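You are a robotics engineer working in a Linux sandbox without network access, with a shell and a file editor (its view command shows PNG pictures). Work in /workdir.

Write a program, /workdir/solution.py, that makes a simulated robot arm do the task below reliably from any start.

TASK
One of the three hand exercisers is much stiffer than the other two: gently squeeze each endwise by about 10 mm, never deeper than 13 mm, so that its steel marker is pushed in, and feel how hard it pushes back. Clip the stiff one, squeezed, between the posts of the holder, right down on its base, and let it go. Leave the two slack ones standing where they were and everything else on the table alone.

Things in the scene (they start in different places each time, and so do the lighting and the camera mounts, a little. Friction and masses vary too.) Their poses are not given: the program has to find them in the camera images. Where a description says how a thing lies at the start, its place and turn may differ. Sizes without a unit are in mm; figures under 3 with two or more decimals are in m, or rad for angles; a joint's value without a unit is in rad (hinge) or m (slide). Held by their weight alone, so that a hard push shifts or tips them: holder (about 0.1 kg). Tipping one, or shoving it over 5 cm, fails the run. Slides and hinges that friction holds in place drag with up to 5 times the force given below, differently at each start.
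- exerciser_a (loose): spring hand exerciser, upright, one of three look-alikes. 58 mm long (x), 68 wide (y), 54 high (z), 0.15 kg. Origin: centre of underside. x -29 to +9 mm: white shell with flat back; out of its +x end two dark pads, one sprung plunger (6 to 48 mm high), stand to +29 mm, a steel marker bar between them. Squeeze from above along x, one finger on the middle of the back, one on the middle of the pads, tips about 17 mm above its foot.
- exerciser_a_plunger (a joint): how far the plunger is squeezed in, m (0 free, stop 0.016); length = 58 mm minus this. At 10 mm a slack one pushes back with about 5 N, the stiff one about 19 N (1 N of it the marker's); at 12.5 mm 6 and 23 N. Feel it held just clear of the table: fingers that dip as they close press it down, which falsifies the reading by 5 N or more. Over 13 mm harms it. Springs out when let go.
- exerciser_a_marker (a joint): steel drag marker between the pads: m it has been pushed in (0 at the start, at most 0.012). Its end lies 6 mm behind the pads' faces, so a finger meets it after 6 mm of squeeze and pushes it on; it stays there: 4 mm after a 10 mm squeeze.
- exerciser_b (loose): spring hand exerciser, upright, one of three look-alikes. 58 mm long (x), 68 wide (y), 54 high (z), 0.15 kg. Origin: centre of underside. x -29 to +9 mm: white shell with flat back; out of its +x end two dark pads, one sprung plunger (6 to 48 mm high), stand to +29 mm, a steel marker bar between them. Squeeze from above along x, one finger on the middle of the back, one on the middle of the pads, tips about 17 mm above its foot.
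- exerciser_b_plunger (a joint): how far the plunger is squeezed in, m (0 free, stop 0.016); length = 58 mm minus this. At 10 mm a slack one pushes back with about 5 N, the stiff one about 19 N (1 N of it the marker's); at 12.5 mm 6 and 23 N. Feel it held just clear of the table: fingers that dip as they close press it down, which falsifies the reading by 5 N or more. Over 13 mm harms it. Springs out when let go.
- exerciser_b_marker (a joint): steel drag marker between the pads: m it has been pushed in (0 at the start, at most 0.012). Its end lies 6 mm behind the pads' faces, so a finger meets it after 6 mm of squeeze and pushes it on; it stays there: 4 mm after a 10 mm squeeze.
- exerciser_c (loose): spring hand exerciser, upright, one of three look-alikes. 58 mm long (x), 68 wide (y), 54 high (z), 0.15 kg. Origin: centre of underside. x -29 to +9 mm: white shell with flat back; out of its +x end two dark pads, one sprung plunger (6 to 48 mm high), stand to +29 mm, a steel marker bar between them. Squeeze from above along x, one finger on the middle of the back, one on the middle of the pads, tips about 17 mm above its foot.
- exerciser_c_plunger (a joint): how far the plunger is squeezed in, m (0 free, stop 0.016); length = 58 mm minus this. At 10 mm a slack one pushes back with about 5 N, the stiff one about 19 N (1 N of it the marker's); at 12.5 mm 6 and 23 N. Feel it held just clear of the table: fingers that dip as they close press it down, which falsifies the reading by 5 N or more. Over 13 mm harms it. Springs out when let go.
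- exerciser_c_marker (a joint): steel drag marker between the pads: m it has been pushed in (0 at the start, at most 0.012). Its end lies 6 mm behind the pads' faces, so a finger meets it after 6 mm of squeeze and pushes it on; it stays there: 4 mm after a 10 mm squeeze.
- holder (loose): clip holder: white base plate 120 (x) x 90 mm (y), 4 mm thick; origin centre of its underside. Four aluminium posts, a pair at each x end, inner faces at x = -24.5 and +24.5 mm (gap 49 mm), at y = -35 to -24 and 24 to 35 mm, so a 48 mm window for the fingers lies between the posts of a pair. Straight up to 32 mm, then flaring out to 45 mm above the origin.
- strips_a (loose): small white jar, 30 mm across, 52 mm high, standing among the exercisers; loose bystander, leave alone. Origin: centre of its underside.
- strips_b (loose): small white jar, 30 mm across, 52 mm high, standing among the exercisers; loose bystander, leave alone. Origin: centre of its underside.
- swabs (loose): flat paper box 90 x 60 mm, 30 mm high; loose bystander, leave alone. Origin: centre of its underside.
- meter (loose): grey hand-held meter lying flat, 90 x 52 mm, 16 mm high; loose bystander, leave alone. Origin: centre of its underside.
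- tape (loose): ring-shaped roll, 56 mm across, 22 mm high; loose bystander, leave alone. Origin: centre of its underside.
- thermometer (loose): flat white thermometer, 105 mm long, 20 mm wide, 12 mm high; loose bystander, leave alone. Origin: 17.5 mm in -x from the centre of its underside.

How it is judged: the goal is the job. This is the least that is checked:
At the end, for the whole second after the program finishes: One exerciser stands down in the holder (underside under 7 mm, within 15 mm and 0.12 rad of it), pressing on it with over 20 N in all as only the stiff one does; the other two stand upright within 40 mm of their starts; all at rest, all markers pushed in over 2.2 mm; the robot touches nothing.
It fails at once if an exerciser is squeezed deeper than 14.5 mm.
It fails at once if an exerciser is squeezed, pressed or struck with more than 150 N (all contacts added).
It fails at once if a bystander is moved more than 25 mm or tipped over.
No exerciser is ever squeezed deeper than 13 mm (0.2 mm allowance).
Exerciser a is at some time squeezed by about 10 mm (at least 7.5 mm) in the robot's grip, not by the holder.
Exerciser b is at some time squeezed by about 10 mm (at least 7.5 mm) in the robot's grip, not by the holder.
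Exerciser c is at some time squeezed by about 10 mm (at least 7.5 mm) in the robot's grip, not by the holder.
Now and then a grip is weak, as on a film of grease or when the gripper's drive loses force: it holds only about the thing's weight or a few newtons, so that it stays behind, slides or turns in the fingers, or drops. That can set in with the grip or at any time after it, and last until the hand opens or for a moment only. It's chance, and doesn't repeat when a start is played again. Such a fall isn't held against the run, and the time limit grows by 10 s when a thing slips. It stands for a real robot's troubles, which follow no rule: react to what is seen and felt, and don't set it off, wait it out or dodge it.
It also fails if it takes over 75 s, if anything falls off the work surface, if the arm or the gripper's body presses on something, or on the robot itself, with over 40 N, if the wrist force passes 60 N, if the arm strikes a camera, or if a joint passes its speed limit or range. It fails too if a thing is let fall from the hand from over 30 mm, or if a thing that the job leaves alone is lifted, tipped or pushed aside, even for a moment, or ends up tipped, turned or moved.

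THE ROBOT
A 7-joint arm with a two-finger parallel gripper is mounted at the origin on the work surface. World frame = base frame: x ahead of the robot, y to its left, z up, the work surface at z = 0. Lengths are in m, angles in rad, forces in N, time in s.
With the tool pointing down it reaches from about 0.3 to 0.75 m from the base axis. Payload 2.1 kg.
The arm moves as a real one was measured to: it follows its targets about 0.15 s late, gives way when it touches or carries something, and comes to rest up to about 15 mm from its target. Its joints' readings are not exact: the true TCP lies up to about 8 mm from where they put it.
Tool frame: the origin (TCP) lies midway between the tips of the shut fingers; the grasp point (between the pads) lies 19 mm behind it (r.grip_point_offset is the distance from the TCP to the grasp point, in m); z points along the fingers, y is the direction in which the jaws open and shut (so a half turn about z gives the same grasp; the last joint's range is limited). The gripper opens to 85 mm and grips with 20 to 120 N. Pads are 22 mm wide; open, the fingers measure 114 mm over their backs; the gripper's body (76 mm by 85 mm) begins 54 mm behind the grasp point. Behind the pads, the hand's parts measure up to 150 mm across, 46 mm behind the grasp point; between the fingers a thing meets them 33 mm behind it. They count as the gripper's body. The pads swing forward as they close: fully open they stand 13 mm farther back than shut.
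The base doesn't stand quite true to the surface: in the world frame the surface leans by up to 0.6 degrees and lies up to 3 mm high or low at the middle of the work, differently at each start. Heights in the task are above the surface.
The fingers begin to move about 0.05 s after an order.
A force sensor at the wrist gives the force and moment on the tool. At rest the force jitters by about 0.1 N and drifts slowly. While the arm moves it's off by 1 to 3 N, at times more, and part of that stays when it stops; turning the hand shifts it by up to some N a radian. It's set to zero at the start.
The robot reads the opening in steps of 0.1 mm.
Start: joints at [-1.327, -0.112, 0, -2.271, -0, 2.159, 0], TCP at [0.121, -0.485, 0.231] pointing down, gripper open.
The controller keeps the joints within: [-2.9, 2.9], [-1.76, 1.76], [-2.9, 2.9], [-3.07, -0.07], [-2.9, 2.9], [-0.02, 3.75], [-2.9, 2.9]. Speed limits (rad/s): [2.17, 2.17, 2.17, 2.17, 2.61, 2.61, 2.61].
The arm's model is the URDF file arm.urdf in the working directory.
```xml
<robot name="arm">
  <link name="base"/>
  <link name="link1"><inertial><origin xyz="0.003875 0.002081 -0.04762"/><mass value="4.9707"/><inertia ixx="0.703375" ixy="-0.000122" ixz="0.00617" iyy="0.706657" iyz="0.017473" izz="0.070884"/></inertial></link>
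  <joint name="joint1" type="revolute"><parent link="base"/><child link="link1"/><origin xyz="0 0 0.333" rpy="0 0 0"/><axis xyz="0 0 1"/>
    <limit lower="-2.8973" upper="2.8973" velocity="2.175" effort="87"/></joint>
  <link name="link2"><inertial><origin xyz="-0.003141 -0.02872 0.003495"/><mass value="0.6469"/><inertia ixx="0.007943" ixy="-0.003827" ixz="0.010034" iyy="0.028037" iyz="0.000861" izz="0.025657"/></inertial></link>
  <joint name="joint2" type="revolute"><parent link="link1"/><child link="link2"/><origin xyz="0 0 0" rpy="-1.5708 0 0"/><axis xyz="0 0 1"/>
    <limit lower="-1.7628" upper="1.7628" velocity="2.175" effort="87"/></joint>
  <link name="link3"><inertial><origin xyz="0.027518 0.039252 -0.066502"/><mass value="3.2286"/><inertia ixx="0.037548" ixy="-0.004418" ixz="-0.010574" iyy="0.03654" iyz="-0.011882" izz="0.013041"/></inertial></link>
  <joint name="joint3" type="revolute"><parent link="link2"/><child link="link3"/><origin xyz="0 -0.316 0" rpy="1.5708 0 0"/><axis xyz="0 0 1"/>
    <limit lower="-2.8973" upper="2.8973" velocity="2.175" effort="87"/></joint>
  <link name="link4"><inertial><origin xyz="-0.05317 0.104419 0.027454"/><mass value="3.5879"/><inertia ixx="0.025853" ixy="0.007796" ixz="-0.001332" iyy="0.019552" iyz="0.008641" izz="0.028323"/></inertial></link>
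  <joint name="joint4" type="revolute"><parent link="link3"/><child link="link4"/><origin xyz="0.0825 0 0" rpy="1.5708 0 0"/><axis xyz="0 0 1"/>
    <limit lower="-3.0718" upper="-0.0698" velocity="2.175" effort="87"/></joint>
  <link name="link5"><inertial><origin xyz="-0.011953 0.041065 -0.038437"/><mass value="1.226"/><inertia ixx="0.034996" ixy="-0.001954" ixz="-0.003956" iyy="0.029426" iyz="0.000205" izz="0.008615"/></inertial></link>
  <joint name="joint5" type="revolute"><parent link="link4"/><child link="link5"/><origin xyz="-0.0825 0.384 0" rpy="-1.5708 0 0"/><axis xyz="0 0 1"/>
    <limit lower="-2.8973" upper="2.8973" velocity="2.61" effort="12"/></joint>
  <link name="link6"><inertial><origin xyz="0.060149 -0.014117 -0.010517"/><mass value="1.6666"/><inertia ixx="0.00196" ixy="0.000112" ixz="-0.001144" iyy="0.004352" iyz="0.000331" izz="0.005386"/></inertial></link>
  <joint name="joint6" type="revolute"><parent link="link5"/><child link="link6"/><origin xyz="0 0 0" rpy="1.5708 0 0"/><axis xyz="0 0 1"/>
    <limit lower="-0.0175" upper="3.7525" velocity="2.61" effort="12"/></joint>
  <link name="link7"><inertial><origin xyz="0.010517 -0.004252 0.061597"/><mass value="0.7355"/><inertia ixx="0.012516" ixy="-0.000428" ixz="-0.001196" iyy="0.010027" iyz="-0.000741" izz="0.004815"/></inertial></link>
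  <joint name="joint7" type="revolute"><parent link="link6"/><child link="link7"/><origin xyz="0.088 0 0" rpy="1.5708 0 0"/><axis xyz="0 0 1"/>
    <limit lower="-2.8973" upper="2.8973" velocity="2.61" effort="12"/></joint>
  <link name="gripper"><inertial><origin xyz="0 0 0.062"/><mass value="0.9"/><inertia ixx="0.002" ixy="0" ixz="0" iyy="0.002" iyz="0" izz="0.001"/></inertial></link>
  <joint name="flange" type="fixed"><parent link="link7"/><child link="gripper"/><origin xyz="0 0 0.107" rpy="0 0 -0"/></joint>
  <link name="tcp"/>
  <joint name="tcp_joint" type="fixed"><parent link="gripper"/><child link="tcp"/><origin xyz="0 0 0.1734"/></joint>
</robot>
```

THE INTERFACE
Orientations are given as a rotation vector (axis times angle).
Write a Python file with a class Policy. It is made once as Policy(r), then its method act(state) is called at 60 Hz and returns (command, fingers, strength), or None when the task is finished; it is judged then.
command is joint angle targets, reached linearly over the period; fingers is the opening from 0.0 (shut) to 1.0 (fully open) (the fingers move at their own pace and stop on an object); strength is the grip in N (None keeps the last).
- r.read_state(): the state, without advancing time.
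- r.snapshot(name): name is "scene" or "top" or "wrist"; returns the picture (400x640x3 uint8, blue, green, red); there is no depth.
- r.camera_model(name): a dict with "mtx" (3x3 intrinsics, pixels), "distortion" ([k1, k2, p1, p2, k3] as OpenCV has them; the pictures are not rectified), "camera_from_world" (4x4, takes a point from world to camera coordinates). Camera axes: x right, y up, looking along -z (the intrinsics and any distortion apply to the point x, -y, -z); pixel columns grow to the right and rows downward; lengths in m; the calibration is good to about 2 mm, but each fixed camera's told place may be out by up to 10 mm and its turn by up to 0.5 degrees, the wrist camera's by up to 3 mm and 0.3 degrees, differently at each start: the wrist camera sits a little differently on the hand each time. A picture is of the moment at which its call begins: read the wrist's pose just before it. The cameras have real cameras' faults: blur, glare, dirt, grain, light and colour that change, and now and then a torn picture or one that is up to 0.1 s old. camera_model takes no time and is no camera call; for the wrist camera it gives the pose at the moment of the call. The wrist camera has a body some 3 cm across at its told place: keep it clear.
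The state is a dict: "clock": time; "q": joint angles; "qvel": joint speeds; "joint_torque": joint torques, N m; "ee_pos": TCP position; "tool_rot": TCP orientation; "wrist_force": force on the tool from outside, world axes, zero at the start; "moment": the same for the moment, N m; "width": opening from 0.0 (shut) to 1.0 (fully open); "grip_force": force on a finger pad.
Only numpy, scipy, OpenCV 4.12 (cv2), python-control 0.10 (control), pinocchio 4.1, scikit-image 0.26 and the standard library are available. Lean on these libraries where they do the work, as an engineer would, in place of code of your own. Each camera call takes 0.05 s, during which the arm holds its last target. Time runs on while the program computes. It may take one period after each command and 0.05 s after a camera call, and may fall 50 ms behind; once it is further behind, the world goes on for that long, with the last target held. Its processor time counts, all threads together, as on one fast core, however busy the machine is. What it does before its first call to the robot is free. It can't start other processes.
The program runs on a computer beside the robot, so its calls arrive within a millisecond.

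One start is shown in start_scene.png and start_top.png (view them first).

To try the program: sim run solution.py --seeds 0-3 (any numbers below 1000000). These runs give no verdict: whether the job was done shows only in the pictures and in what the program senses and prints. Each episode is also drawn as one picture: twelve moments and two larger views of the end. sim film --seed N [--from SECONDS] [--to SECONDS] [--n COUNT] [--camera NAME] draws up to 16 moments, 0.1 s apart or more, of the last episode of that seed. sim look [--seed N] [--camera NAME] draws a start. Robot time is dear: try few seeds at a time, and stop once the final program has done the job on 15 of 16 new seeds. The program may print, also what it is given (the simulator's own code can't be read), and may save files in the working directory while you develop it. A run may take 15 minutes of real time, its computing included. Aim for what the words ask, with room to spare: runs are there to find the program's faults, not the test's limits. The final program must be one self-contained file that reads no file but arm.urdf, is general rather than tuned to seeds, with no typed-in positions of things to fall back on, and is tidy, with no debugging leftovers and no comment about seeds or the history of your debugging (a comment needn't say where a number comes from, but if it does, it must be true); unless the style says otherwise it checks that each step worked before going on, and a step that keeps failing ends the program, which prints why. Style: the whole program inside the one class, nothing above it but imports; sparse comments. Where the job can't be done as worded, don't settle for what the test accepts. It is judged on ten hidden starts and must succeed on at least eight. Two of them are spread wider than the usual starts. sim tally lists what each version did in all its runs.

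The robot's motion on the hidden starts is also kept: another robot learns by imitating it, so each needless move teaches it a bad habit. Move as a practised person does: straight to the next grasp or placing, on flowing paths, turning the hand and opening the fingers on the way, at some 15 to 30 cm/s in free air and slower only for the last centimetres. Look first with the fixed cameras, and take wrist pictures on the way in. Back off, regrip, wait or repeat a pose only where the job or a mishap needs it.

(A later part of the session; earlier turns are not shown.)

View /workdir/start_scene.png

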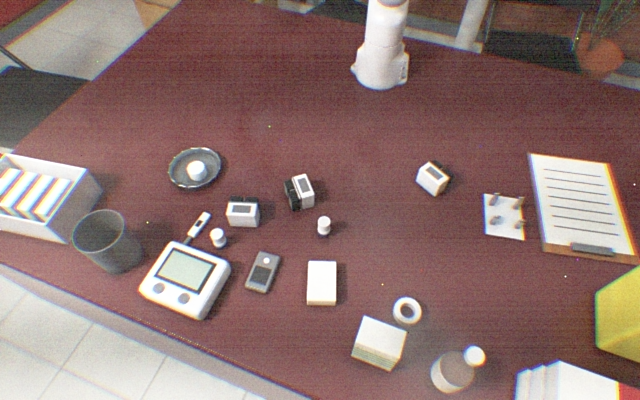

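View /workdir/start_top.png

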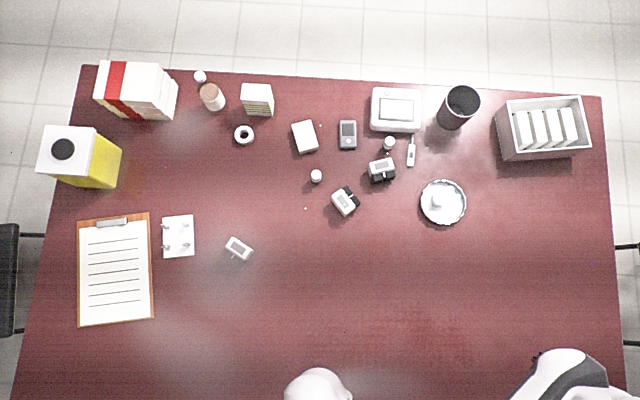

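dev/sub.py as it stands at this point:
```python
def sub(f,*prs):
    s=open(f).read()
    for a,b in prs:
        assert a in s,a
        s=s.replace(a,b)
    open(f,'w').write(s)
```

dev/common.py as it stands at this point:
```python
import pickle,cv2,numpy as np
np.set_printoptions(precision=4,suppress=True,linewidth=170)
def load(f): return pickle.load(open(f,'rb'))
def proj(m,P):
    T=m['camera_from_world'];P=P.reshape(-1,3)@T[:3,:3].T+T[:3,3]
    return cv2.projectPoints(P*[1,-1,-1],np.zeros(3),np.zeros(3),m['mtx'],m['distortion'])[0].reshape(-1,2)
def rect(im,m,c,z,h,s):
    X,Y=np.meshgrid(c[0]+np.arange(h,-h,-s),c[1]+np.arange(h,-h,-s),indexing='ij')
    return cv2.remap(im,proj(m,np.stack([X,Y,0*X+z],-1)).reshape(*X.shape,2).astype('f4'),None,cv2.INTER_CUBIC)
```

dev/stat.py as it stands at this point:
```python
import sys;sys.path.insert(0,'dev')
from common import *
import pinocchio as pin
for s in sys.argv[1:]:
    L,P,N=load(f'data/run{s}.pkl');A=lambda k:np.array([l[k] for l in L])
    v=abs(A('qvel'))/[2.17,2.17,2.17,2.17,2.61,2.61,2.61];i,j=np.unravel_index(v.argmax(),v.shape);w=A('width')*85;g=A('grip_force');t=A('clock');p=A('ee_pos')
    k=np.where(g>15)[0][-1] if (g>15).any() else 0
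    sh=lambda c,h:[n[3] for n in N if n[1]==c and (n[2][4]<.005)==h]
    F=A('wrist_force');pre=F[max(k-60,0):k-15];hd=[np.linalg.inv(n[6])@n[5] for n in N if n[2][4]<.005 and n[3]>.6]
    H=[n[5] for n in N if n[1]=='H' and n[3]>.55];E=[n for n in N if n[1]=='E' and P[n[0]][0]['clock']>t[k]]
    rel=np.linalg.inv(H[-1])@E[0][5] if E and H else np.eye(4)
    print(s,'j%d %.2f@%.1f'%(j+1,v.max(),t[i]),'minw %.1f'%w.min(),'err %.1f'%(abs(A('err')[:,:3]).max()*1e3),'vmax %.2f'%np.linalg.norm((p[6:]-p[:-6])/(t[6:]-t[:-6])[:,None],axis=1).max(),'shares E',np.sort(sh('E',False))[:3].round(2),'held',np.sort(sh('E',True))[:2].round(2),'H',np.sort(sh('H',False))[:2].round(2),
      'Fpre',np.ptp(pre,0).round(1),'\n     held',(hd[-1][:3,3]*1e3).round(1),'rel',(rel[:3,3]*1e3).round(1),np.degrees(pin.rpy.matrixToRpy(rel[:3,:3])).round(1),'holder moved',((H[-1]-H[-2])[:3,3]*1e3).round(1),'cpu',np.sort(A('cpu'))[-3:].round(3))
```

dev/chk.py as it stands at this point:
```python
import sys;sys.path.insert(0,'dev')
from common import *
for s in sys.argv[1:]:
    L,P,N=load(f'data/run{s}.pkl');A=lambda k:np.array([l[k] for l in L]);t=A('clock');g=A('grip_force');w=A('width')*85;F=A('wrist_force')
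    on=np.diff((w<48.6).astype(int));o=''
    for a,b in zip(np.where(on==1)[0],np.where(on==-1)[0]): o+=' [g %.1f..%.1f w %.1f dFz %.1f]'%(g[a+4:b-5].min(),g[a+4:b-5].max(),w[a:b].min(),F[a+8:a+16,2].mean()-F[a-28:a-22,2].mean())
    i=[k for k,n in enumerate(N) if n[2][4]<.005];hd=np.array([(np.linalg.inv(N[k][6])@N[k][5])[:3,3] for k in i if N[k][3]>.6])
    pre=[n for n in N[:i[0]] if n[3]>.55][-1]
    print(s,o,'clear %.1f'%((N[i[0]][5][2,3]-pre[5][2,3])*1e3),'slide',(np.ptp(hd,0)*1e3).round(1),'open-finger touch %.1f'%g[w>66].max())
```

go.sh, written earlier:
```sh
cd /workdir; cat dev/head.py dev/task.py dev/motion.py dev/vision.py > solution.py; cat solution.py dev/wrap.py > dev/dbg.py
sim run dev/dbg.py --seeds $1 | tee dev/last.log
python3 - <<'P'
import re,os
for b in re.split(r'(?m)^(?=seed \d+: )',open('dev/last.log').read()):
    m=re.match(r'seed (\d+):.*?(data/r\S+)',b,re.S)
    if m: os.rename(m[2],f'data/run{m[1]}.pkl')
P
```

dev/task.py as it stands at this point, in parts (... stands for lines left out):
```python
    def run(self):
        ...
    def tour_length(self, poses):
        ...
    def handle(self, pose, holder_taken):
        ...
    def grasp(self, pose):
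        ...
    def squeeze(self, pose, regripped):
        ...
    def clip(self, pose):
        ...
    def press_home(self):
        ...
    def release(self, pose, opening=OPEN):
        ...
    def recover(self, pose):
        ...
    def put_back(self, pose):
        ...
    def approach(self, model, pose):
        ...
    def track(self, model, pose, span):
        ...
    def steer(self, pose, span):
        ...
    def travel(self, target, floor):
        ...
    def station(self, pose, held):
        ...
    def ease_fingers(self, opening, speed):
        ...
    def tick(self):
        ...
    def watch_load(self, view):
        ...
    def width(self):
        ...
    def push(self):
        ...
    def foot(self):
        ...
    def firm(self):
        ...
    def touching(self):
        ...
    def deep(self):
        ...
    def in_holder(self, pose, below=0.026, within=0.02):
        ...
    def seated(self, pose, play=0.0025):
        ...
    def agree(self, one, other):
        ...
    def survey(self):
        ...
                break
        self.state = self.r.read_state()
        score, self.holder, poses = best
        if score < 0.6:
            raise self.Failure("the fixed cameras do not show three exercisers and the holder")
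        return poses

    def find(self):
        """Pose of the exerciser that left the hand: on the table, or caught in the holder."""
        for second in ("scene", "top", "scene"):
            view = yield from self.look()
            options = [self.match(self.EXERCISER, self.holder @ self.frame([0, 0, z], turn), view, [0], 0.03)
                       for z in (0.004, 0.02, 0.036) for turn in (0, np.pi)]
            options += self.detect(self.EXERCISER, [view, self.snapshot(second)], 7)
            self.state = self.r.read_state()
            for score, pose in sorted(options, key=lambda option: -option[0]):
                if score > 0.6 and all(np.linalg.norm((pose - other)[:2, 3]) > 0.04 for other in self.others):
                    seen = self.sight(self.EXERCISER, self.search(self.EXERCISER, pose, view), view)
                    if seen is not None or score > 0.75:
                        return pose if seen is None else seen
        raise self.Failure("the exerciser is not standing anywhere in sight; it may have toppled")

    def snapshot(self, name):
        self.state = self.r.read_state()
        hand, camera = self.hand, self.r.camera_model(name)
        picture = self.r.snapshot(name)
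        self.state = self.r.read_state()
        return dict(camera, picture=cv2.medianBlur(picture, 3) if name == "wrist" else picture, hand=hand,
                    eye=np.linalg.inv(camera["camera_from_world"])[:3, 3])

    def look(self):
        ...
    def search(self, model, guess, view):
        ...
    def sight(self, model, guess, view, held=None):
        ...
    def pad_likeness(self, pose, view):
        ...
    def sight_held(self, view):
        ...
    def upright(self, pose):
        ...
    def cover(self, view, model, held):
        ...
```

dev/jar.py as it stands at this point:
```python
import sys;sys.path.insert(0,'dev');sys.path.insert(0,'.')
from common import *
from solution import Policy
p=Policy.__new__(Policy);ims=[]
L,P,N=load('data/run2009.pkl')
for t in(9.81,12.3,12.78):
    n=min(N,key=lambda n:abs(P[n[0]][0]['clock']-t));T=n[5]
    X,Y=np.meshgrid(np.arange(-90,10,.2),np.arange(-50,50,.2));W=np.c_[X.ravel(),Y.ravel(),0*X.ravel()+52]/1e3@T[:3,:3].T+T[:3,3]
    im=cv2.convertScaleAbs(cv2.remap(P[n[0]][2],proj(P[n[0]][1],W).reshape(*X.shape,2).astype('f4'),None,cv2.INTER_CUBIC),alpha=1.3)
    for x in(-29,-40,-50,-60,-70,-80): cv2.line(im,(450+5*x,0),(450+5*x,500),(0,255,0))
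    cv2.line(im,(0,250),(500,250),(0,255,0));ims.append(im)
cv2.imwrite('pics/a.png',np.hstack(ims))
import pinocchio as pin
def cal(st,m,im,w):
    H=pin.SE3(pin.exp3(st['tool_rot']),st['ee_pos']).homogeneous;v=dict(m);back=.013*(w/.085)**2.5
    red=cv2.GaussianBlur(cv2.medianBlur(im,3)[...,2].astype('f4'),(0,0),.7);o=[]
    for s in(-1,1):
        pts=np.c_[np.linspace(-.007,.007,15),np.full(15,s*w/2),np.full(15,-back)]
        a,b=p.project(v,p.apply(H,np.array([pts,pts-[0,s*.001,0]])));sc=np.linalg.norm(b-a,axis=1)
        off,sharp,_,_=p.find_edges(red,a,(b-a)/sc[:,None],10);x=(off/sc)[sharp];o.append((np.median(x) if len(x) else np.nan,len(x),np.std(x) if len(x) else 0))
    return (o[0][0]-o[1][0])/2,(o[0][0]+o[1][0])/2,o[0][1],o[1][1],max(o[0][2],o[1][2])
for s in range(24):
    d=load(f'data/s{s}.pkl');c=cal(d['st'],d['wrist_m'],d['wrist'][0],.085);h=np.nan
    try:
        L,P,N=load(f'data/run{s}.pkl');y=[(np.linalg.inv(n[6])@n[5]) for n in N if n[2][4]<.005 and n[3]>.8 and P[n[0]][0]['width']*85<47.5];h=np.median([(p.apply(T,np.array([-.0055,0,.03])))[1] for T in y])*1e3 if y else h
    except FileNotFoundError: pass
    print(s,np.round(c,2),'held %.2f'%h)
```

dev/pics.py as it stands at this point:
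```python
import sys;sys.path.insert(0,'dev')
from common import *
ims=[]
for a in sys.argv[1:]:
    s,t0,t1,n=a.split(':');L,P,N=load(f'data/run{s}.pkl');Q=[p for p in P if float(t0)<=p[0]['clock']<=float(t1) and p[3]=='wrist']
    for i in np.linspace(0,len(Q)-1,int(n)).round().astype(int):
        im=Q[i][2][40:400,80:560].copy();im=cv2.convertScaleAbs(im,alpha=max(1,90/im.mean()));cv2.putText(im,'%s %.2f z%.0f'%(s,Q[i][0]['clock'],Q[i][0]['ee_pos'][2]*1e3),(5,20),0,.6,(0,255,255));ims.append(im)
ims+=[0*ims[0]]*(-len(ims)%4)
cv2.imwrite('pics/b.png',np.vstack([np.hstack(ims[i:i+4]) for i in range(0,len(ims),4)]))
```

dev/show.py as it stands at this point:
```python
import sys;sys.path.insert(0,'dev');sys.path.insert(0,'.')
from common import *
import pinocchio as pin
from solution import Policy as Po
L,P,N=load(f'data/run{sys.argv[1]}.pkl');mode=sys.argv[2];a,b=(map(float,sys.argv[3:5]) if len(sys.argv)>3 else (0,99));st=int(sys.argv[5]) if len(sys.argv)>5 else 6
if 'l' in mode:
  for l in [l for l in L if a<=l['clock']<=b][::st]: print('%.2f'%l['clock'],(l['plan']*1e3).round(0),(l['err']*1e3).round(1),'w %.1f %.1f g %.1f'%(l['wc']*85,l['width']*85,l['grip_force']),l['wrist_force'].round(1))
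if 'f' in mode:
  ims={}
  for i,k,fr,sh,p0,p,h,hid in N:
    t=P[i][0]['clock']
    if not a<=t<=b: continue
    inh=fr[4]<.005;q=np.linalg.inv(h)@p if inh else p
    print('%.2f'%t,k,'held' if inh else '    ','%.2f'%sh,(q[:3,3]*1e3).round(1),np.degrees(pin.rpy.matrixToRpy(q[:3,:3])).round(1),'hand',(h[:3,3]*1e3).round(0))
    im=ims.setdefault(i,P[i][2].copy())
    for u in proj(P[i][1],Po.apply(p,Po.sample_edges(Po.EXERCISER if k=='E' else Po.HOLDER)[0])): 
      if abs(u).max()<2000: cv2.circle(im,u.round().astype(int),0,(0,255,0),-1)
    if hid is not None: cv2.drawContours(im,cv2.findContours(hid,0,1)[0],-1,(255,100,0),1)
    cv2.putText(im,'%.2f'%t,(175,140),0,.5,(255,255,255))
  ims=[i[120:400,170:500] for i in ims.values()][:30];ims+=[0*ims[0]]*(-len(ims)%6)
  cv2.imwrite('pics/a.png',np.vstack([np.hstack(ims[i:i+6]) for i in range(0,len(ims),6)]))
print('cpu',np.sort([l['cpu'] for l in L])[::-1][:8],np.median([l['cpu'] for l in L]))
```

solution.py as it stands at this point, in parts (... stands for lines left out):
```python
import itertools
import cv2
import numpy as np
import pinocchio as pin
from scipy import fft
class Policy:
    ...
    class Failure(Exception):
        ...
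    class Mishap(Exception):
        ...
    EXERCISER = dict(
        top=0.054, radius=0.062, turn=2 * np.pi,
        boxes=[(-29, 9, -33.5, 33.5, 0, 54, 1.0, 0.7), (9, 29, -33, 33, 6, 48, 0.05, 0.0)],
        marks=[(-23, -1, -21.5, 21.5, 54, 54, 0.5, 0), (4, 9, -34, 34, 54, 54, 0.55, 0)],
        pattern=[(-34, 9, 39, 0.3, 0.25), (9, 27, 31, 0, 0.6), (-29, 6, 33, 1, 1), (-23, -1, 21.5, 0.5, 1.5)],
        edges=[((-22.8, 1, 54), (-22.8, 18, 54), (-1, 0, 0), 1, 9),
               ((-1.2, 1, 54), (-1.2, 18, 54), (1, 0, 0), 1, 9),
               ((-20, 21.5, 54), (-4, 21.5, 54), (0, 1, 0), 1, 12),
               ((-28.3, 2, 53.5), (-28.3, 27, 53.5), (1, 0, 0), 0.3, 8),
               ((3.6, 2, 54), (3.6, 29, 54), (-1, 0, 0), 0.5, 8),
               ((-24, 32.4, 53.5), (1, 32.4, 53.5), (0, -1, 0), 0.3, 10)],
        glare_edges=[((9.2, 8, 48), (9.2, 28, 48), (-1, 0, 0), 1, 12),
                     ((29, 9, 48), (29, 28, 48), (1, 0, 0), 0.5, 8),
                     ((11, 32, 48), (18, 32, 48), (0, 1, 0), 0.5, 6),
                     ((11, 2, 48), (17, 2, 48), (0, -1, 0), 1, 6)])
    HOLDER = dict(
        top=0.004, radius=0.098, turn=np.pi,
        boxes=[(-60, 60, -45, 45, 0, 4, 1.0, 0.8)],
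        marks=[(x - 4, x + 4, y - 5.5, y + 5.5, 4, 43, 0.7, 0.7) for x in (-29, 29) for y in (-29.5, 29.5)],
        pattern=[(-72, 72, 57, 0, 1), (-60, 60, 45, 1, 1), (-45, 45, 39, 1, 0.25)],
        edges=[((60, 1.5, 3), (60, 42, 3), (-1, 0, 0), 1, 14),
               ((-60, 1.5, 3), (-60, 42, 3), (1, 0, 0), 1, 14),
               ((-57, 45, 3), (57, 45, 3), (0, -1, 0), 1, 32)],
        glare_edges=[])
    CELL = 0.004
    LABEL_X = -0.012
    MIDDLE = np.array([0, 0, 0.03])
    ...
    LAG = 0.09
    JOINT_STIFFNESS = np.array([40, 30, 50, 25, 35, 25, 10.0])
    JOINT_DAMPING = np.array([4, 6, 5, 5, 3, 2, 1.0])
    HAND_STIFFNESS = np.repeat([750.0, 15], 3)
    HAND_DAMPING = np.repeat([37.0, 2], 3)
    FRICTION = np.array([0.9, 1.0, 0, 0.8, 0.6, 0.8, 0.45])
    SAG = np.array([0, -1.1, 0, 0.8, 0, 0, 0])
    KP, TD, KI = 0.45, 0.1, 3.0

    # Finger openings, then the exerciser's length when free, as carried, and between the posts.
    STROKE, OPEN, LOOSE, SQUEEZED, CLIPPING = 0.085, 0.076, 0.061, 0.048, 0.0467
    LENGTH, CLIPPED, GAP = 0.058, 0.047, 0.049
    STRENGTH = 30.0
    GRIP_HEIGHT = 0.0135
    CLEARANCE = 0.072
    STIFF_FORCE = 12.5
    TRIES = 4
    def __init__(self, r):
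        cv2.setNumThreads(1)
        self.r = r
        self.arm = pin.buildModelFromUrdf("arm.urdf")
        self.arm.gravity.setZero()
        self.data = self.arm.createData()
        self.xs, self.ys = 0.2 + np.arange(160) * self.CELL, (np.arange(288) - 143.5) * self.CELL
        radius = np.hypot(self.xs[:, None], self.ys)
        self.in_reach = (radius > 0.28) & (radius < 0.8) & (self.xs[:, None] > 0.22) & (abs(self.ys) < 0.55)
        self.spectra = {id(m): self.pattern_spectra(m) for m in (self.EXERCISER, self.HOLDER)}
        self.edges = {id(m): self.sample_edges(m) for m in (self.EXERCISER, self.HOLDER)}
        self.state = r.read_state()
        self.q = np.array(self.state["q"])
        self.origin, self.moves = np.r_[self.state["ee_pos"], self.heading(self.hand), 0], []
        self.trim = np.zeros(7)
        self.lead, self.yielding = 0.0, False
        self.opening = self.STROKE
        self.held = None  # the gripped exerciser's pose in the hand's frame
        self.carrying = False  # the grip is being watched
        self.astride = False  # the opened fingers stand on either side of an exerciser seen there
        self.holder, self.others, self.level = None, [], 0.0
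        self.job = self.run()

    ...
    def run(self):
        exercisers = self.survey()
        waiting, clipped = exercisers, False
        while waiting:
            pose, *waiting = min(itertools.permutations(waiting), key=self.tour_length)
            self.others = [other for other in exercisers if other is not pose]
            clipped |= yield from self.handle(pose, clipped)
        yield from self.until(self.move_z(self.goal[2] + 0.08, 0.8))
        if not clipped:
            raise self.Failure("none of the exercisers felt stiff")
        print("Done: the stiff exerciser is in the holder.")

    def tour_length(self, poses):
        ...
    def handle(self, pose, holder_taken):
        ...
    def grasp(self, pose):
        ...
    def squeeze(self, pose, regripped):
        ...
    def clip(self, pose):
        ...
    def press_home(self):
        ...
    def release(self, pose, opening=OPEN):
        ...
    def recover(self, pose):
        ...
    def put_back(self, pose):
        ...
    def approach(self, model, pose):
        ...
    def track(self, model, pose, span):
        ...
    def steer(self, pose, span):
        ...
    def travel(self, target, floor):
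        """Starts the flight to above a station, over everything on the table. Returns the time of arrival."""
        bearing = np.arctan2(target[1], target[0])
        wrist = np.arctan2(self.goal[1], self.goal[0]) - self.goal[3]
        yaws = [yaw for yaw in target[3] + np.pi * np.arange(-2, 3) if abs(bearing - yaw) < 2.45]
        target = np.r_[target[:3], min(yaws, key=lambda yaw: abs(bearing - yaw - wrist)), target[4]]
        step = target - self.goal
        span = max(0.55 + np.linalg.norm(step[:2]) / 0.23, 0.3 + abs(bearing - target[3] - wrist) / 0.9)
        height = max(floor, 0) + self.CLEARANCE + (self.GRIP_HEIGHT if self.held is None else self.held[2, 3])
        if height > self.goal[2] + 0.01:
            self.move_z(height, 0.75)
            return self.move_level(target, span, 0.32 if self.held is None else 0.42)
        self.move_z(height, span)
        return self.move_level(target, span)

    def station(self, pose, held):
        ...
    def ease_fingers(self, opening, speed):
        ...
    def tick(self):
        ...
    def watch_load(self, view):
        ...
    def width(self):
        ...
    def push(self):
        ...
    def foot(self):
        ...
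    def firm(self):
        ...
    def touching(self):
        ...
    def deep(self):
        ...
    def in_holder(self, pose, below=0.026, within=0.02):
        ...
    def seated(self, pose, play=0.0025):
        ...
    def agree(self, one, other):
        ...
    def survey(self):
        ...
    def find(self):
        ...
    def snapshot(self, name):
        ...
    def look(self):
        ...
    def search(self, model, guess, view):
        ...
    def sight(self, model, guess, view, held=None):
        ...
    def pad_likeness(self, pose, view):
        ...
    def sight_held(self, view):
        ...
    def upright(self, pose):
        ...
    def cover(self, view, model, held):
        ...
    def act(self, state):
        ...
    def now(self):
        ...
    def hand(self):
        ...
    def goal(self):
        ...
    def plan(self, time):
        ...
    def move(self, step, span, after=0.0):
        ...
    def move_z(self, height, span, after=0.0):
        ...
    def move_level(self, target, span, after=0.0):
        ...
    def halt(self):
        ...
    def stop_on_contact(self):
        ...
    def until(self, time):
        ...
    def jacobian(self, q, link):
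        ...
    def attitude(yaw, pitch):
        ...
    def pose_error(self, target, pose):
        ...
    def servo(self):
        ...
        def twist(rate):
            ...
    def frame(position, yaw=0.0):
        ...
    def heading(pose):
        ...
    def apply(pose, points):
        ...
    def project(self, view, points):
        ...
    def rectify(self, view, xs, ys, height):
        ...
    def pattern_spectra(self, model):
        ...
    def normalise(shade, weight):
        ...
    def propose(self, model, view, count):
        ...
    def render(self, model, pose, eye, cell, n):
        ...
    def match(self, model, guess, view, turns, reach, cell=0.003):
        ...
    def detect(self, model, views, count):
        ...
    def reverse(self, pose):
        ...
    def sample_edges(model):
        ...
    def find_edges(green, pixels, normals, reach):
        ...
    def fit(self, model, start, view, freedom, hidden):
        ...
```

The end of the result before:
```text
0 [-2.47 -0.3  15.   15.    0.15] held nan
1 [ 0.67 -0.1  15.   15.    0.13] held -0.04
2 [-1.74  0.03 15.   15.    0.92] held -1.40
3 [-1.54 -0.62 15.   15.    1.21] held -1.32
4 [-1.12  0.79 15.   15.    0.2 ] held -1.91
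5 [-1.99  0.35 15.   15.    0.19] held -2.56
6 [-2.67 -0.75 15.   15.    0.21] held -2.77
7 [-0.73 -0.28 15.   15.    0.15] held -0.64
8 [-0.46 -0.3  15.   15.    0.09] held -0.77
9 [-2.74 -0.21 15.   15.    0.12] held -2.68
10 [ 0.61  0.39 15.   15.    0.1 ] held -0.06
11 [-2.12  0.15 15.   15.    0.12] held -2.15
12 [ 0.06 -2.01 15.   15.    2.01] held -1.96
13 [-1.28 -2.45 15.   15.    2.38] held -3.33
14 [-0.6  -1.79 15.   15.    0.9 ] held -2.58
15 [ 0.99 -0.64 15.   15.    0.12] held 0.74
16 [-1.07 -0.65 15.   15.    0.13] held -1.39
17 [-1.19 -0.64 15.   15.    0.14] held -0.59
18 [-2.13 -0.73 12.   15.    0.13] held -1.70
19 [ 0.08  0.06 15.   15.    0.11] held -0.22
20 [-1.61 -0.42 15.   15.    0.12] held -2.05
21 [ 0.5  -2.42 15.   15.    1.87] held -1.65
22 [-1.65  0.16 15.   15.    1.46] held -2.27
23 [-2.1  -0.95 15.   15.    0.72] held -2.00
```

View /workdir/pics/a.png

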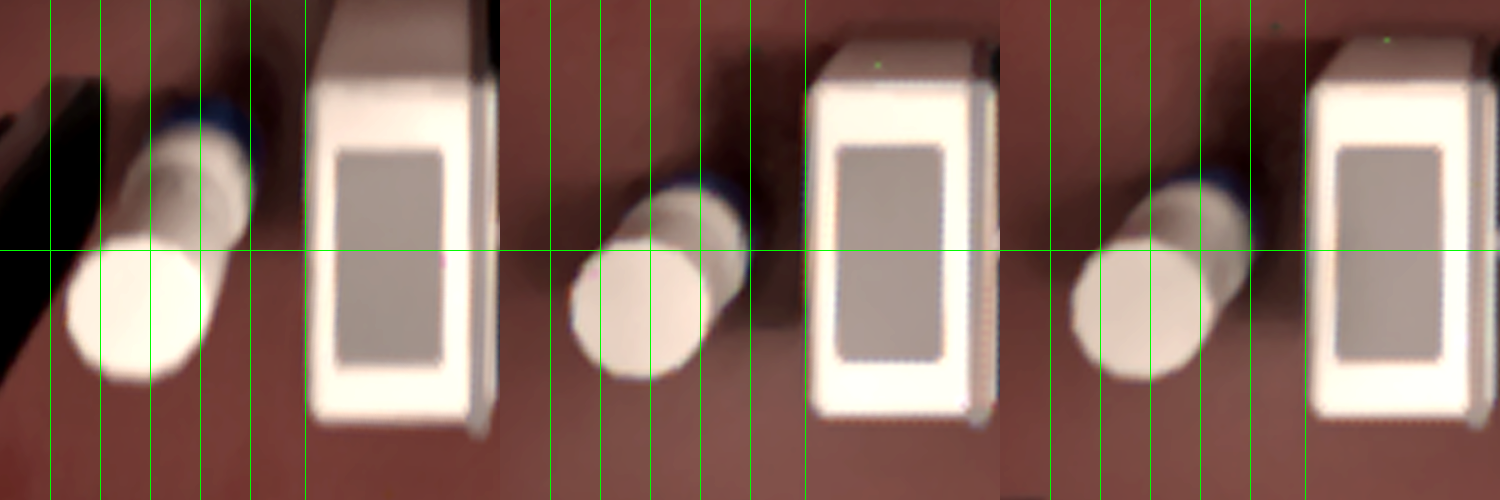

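```bash
cd /workdir; python3 - <<'E'
import sys;sys.path.insert(0,'dev')
from sub import sub
sub('dev/task.py',('''    def find(self):''','''    def calibrate(self):
        """Notes how far to the side the wrist camera really sits, from the inner edges of the fingertips."""
        for _ in range(self.TRIES):
            view = self.snapshot("wrist")
            picture = view["picture"].astype(np.float32)
            redness = cv2.GaussianBlur(picture[..., 2] - picture[..., 1], (0, 0), 0.7)
            insets = []
            for side in (-1, 1):
                tips = np.linspace([-7, 500 * side * self.width, -13], [7, 500 * side * self.width, -13], 15)
                pixels, inward = self.project(view, self.apply(view["hand"], np.array([tips, tips - [0, side, 0]]) / 1000))
                scale = np.linalg.norm(inward - pixels, axis=1)
                offset, sharp, _, _ = self.find_edges(redness, pixels, (inward - pixels) / scale[:, None], 10)
                if sharp.sum() > 7:
                    insets.append(np.median((offset / scale)[sharp]) / 1000)
            if len(insets) == 2 and abs(sum(insets)) < 0.003:
                self.camera_shift = (insets[0] - insets[1]) / 2
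                return

    def find_jars(self, pose, view):
        """Centres of jar lids where the fingers go down beside an exerciser, in its frame."""
        ring = np.exp(2j * np.pi * np.arange(20) / 20)
        jars = []
        for side in (-1, 1):
            centres = (side * np.arange(0.05, 0.08, 0.001)[:, None] + 1j * np.arange(-0.03, 0.031, 0.0015)).ravel()
            spots = centres[:, None] + np.r_[0.0125 * ring, 0.0155 * ring]
            pixels = self.project(view, self.apply(pose, np.dstack([spots.real, spots.imag, 0 * spots.real + 0.052])))
            green = cv2.remap(view["picture"], pixels.astype(np.float32), None, cv2.INTER_LINEAR)[..., 1] + 10.0
            contrast = np.clip(1 - green[:, 20:] / green[:, :20], -0.3, 0.3).mean(1)
            best = centres[contrast.argmax()]
            self.dbg.append((contrast.max(), best.real * 1e3, best.imag * 1e3))
            if contrast.max() > 0.15:
                jars.append((best.real, best.imag))
        return jars

    def find(self):'''),
('''        picture = self.r.snapshot(name)
        self.state = self.r.read_state()
        return dict(camera, picture=cv2.medianBlur(picture, 3) if name == "wrist" else picture, hand=hand,
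                    eye=np.linalg.inv(camera["camera_from_world"])[:3, 3])''','''        picture, mount = self.r.snapshot(name), camera["camera_from_world"]
        self.state = self.r.read_state()
        if name == "wrist":
            picture, mount = cv2.medianBlur(picture, 3), mount @ self.frame(self.camera_shift * hand[:3, 1])
        return dict(camera, camera_from_world=mount, eye=np.linalg.inv(mount)[:3, 3], picture=picture, hand=hand)'''))
E
cat dev/head.py dev/task.py dev/motion.py dev/vision.py > dev/sol2.py; cat > dev/jar2.py <<'E'
import sys,time;sys.path.insert(0,'dev')
from common import *
from sol2 import Policy
p=Policy.__new__(Policy)
class R:
    def read_state(s): return d['st']
    def camera_model(s,n): return d[n+'_m']
    def snapshot(s,n): return d[n][0]
p.r=R();held=[np.nan,-.04,-1.4,-1.32,-1.91,-2.56,-2.77,-.64,-.77,-2.68,-.06,-2.15,-1.96,-3.33,-2.58,.74,-1.39,-.59,-1.7,-.22,-2.05,-1.65,-2.27,-2.0];o=[]
for s in range(24):
    d=load(f'data/s{s}.pkl');p.camera_shift=0;p.calibrate();o.append(p.camera_shift*1e3)
print(np.round(o,2),'\n',(np.array(o)-held).round(2))
for s in [2,4,5,6,7,9,10,11,12,13,14,15,16,18,19,20,23,1005,2009]:
  L,P,N=load(f'data/run{s}.pkl');o=''
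  for i,k,fr,sh,p0,T,h,hid in N:
    if k!='E' or fr[4]<.005 or sh<.6 or h[2,3]<.06: continue
    p.dbg=[];t=time.time();p.find_jars(T,dict(P[i][1],picture=P[i][2]));t=time.time()-t
    for c in p.dbg:
        if c[0]>.1: o+=' | %.1fs %.2f %.0f %.0f'%(P[i][0]['clock'],*c)
  print(s,o)
print(t)
import pinocchio as pin
ims=[]
for s in(0,23):
  d=load(f'data/s{s}.pkl');H=pin.SE3(pin.exp3(d['st']['tool_rot']),d['st']['ee_pos']).homogeneous
  for x in(-11,11):
    Y,Z=np.meshgrid(np.arange(30,85,.125),np.arange(-65,0,.125));im=cv2.remap(d['wrist'][0],proj(d['wrist_m'],p.apply(H,np.c_[0*Y.ravel()+x,(Y.ravel()*(1 if x>0 else -1)-2.3),Z.ravel()]/1e3)).reshape(*Y.shape,2).astype('f4'),None,cv2.INTER_CUBIC);im=(255*(im/255)**.5).astype('u1')
    for y in(42.5,50,57): cv2.line(im,(int((y-30)*8),0),(int((y-30)*8),520),(0,255,0))
    for z in(-13,-23,-33,-43,-53): cv2.line(im,(0,(z+65)*8),(440,(z+65)*8),(255,255,0))
    ims.append(im)
cv2.imwrite('pics/a.png',np.hstack(ims))
E
python3 dev/jar2.py
```

View /workdir/pics/a.png

```text
[-2.56  0.81 -1.96 -2.06 -0.86 -2.11 -2.48 -0.96 -0.42 -2.78  0.46 -2.1  -1.67 -3.47 -2.29  0.89 -0.97 -1.25 -2.01  0.08 -1.6  -1.93 -1.93 -2.19] 
 [  nan  0.85 -0.56 -0.74  1.05  0.45  0.29 -0.32  0.35 -0.1   0.52  0.05  0.29 -0.14  0.29  0.15  0.42 -0.66 -0.31  0.3   0.45 -0.28  0.34 -0.19]
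2  | 13.1s 0.10 -66 -6
4  | 2.6s 0.16 -68 -13 | 2.6s 0.27 76 -15 | 2.8s 0.16 -74 -15 | 2.8s 0.28 76 -15 | 3.0s 0.15 -78 -16 | 3.0s 0.29 77 -15 | 3.5s 0.11 -79 -15 | 3.5s 0.30 76 -15 | 7.0s 0.22 79 -16 | 7.5s 0.26 79 -16 | 7.7s 0.12 -78 -15 | 7.7s 0.28 79 -16 | 8.1s 0.14 -77 -16 | 8.1s 0.26 79 -16 | 15.4s 0.19 69 17 | 15.6s 0.19 72 26 | 15.8s 0.15 75 30 | 16.2s 0.11 -66 -30 | 16.2s 0.10 73 -10
5  | 2.9s 0.12 54 6 | 3.3s 0.11 66 -1 | 3.7s 0.11 62 15 | 8.0s 0.10 -50 -30 | 12.2s 0.14 53 17 | 12.4s 0.13 55 26 | 12.9s 0.11 79 20
6  | 2.6s 0.12 -62 -13 | 6.7s 0.12 -60 30 | 6.7s 0.11 68 23 | 6.9s 0.12 -53 11 | 11.4s 0.11 66 11
7  | 2.5s 0.19 -57 -12 | 2.7s 0.19 -61 -15 | 2.9s 0.20 -62 -18 | 3.3s 0.20 -63 -19 | 12.0s 0.18 -59 11 | 12.2s 0.11 -66 30 | 12.2s 0.10 60 8 | 12.4s 0.19 -76 -13 | 12.4s 0.13 67 15 | 12.8s 0.16 -76 -15 | 12.8s 0.12 66 0
9  | 7.9s 0.20 -50 29 | 8.3s 0.11 -50 27
10  | 16.1s 0.10 75 -30 | 20.1s 0.14 71 9 | 20.7s 0.11 -72 17
11  | 2.9s 0.11 -77 8 | 3.1s 0.12 -62 -7 | 7.2s 0.18 55 29 | 7.4s 0.13 79 26 | 8.1s 0.12 79 30 | 12.2s 0.18 -74 -4 | 12.4s 0.13 -63 -15 | 12.6s 0.15 -75 -15 | 13.1s 0.14 -73 -18
12  | 2.3s 0.12 53 -15 | 2.5s 0.19 -61 30 | 2.7s 0.12 -76 -4 | 3.1s 0.13 -79 6 | 7.2s 0.10 -65 6 | 7.2s 0.12 68 14 | 7.4s 0.12 52 21 | 7.6s 0.11 -68 3 | 8.1s 0.11 79 23 | 12.1s 0.11 -51 9 | 12.1s 0.11 60 21 | 12.3s 0.13 65 20 | 12.7s 0.13 67 30
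13  | 7.3s 0.12 -68 26 | 7.7s 0.10 -71 8 | 7.7s 0.10 75 18 | 19.0s 0.11 -62 -27
14  | 2.7s 0.16 -77 11 | 2.7s 0.17 74 -21 | 2.9s 0.11 -60 0 | 2.9s 0.16 70 -24 | 3.1s 0.10 -54 -9 | 3.1s 0.14 64 -28 | 3.5s 0.10 -65 -6 | 7.7s 0.13 79 27 | 7.9s 0.10 -71 14 | 7.9s 0.23 79 20 | 8.1s 0.13 -72 29 | 8.1s 0.22 77 15 | 8.5s 0.12 -71 29 | 8.5s 0.22 77 14 | 13.8s 0.11 54 11 | 14.2s 0.11 62 5
15  | 8.0s 0.10 -51 23 | 8.0s 0.10 64 30 | 8.2s 0.11 70 24 | 8.7s 0.12 67 24 | 17.7s 0.18 -50 30 | 17.7s 0.12 68 11 | 17.9s 0.13 -68 17 | 17.9s 0.15 79 14 | 18.1s 0.13 67 29 | 18.5s 0.15 67 27
16  | 2.6s 0.13 62 -24 | 16.3s 0.27 72 18 | 16.5s 0.28 73 20 | 16.7s 0.29 74 18 | 17.1s 0.27 75 18
18 
19  | 2.0s 0.16 70 5 | 2.2s 0.16 57 8 | 2.5s 0.15 79 21 | 2.9s 0.10 -54 -3 | 2.9s 0.13 79 18 | 6.6s 0.11 52 -19 | 6.8s 0.13 -60 30 | 11.7s 0.13 -54 20 | 12.3s 0.11 -77 26 | 12.3s 0.10 77 20
20  | 2.3s 0.22 -73 -30 | 2.5s 0.17 -79 -30 | 2.7s 0.10 -58 14 | 3.2s 0.11 -64 2 | 12.2s 0.10 -70 5 | 20.6s 0.10 -72 -24 | 25.9s 0.15 50 23 | 26.1s 0.14 79 2 | 26.3s 0.15 78 2 | 26.7s 0.14 78 2
23  | 2.6s 0.11 -78 8 | 2.6s 0.10 79 -24 | 2.8s 0.10 -61 8 | 2.8s 0.16 79 12 | 3.0s 0.15 76 15 | 3.5s 0.11 -78 17 | 3.5s 0.16 79 29
1005  | 2.6s 0.30 75 -1 | 2.8s 0.30 74 -3 | 3.0s 0.30 75 -3 | 3.4s 0.29 75 -3 | 11.4s 0.11 -61 -4 | 11.6s 0.18 73 -30 | 12.1s 0.12 -68 -28 | 15.5s 0.13 76 0 | 15.7s 0.10 -68 -7 | 15.7s 0.11 67 -13 | 15.9s 0.11 -78 -21 | 16.3s 0.13 -63 -1
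2009  | 1.9s 0.11 -75 18 | 2.1s 0.11 -68 27 | 2.1s 0.13 68 26 | 9.6s 0.22 -51 -21 | 9.6s 0.12 60 14 | 9.8s 0.29 -61 12 | 10.0s 0.23 -54 -3 | 10.0s 0.10 65 30 | 10.5s 0.25 -51 -3 | 12.3s 0.30 -62 12 | 12.8s 0.30 -62 12 | 13.0s 0.28 -62 11 | 13.4s 0.23 -52 -1 | 15.2s 0.30 -62 12 | 15.7s 0.30 -61 12 | 15.9s 0.27 -61 12 | 16.4s 0.24 -51 -1 | 18.2s 0.30 -61 12 | 18.7s 0.30 -61 12 | 18.9s 0.28 -61 11 | 19.3s 0.23 -51 -1 | 21.1s 0.30 -61 12
0.006030082702636719
```

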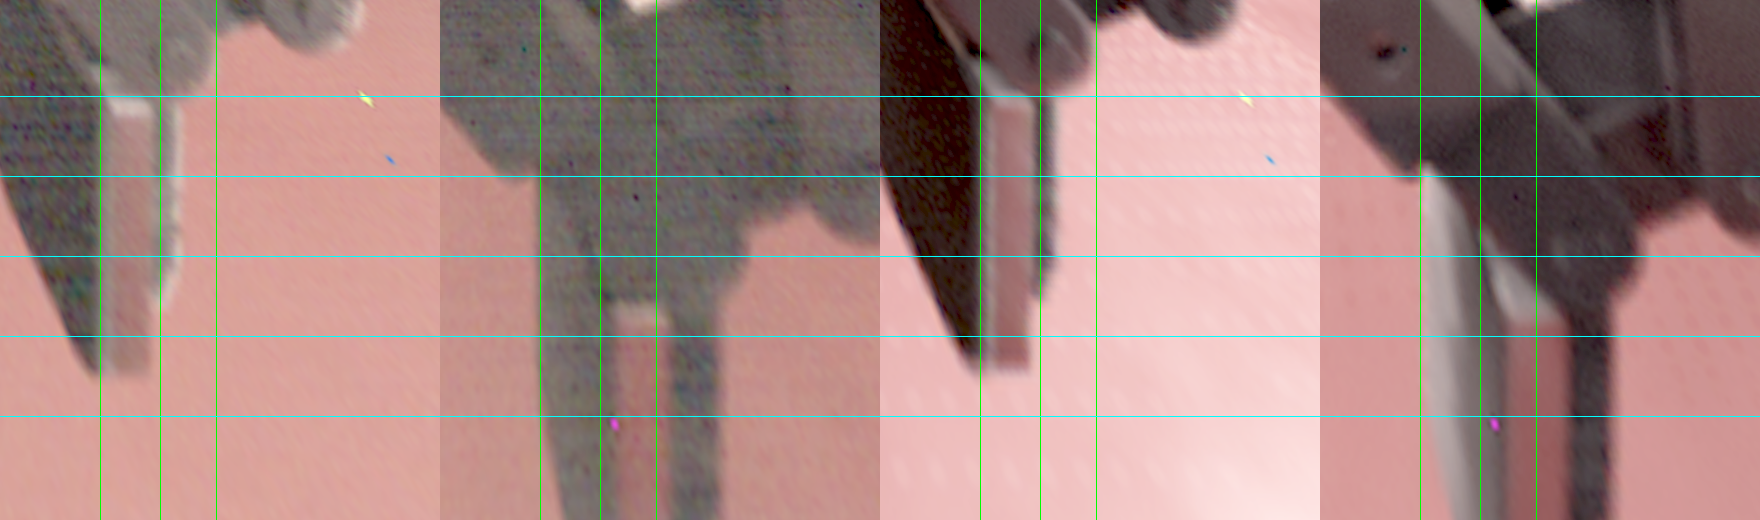

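```bash
cd /workdir; python3 - <<'E'
import sys;sys.path.insert(0,'dev')
from sub import sub
s=open('dev/task.py').read();a=s.index('    def find_jars');b=s.index('    def find(self)');open('dev/task.py','w').write(s[:a]+s[b:])
sub('dev/task.py',('''        exercisers = self.survey()
''','''        self.calibrate()
        exercisers = self.survey()
'''),('0.32 if self.held','0.36 if self.held'),
('''                pixels, inward = self.project(view, self.apply(view["hand"], np.array([tips, tips - [0, side, 0]]) / 1000))
''','''                probes = np.array([tips, tips - [0, side, 0]]) / 1000
                pixels, inward = self.project(view, self.apply(view["hand"], probes))
'''),
('''(insets[0] - insets[1]) / 2
                return
''','''(insets[0] - insets[1]) / 2
                return
        print("The fingertips do not show clearly; using the wrist camera's told place.")
'''))
sub('dev/head.py',('0.085, 0.076, 0.061','0.085, 0.067, 0.061'),('''        self.job =''','''        self.camera_shift = 0.0
        self.job ='''),('''    STROKE, OPEN''','''    # OPEN is kept narrow because a jar may stand close behind an exerciser.
    STROKE, OPEN'''))
E
bash dev/go.sh 2009; bash dev/go.sh 23; python3 dev/stat.py 2009 23; sed -i 's/w>66/w>64/' dev/chk.py; python3 dev/chk.py 2009 23; python3 dev/pics.py 2009:10.3:14:4 23:6:11:4; awk 'length>120{print FNR": "length}' solution.py
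```

View /workdir/pics/b.png

```text
seed 2009: ran (20.53 s, 0.1 s of it while the program computed)
  peaks (forces smoothed over 0.04 s; joint_speed as a share of its limit): {'wrist_N': 6.66, 'joint_speed': 0.56}
  printed:
    The exerciser at [ 0.42 -0.17] pushes back with 19.9 N.
    The exerciser at [ 0.6  -0.12] pushes back with 7.4 N.
    The exerciser at [0.5  0.08] pushes back with 4.9 N.
    Done: the stiff exerciser is in the holder.
    data/r219337179_10251.pkl
seed 2009 drawn, picture: /workdir/pics/film_94_2009.png
1 run
seed 23: ran (23.4 s, 0.1 s of it while the program computed)
  peaks (forces smoothed over 0.04 s; joint_speed as a share of its limit): {'wrist_N': 5.36, 'joint_speed': 0.57}
  printed:
    The exerciser at [ 0.55 -0.09] pushes back with 5.1 N.
    The exerciser at [ 0.66 -0.1 ] pushes back with 6.0 N.
    The exerciser at [0.46 0.19] pushes back with 18.5 N.
    Done: the stiff exerciser is in the holder.
    data/r219385062_12510.pkl
seed 23 drawn, picture: /workdir/pics/film_95_23.png
1 run
2009 j7 0.56@14.6 minw 47.0 err 2.6 vmax 0.35 shares E [0.37 0.58 0.88] held [0.94 0.94] H [0.96 0.97] Fpre [1.4 1.9 1.9] 
     held [ 0.9  5.3 15.1] rel [ 5.2 -0.9  3.3] [ 0.7 -0.1 -0.1] holder moved [ 0.4  0.9 -0. ] cpu [0.036 0.036 0.254]
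23 j7 0.57@7.5 minw 47.0 err 3.3 vmax 0.37 shares E [0.51 0.57 0.7 ] held [0.92 0.92] H [0.75 0.96] Fpre [2.2 2.1 2.2] 
     held [ 0.5 -5.2 13.8] rel [4.8 1.8 1.4] [ 0.   0.1 -0.1] holder moved [ 1.1  1.1 -0.6] cpu [0.033 0.036 0.249]
2009  [g 19.9..23.0 w 47.0 dFz -2.0] [g 7.4..7.4 w 48.1 dFz -1.3] [g 4.9..4.9 w 48.1 dFz -0.7] clear 6.5 slide [0.3 0.6 0.6] open-finger touch 0.0
23  [g 5.1..5.1 w 48.1 dFz -1.3] [g 5.0..6.4 w 48.1 dFz -2.5] [g 18.5..20.3 w 47.0 dFz -1.1] clear 6.3 slide [1.1 0.6 0.7] open-finger touch 0.0
```

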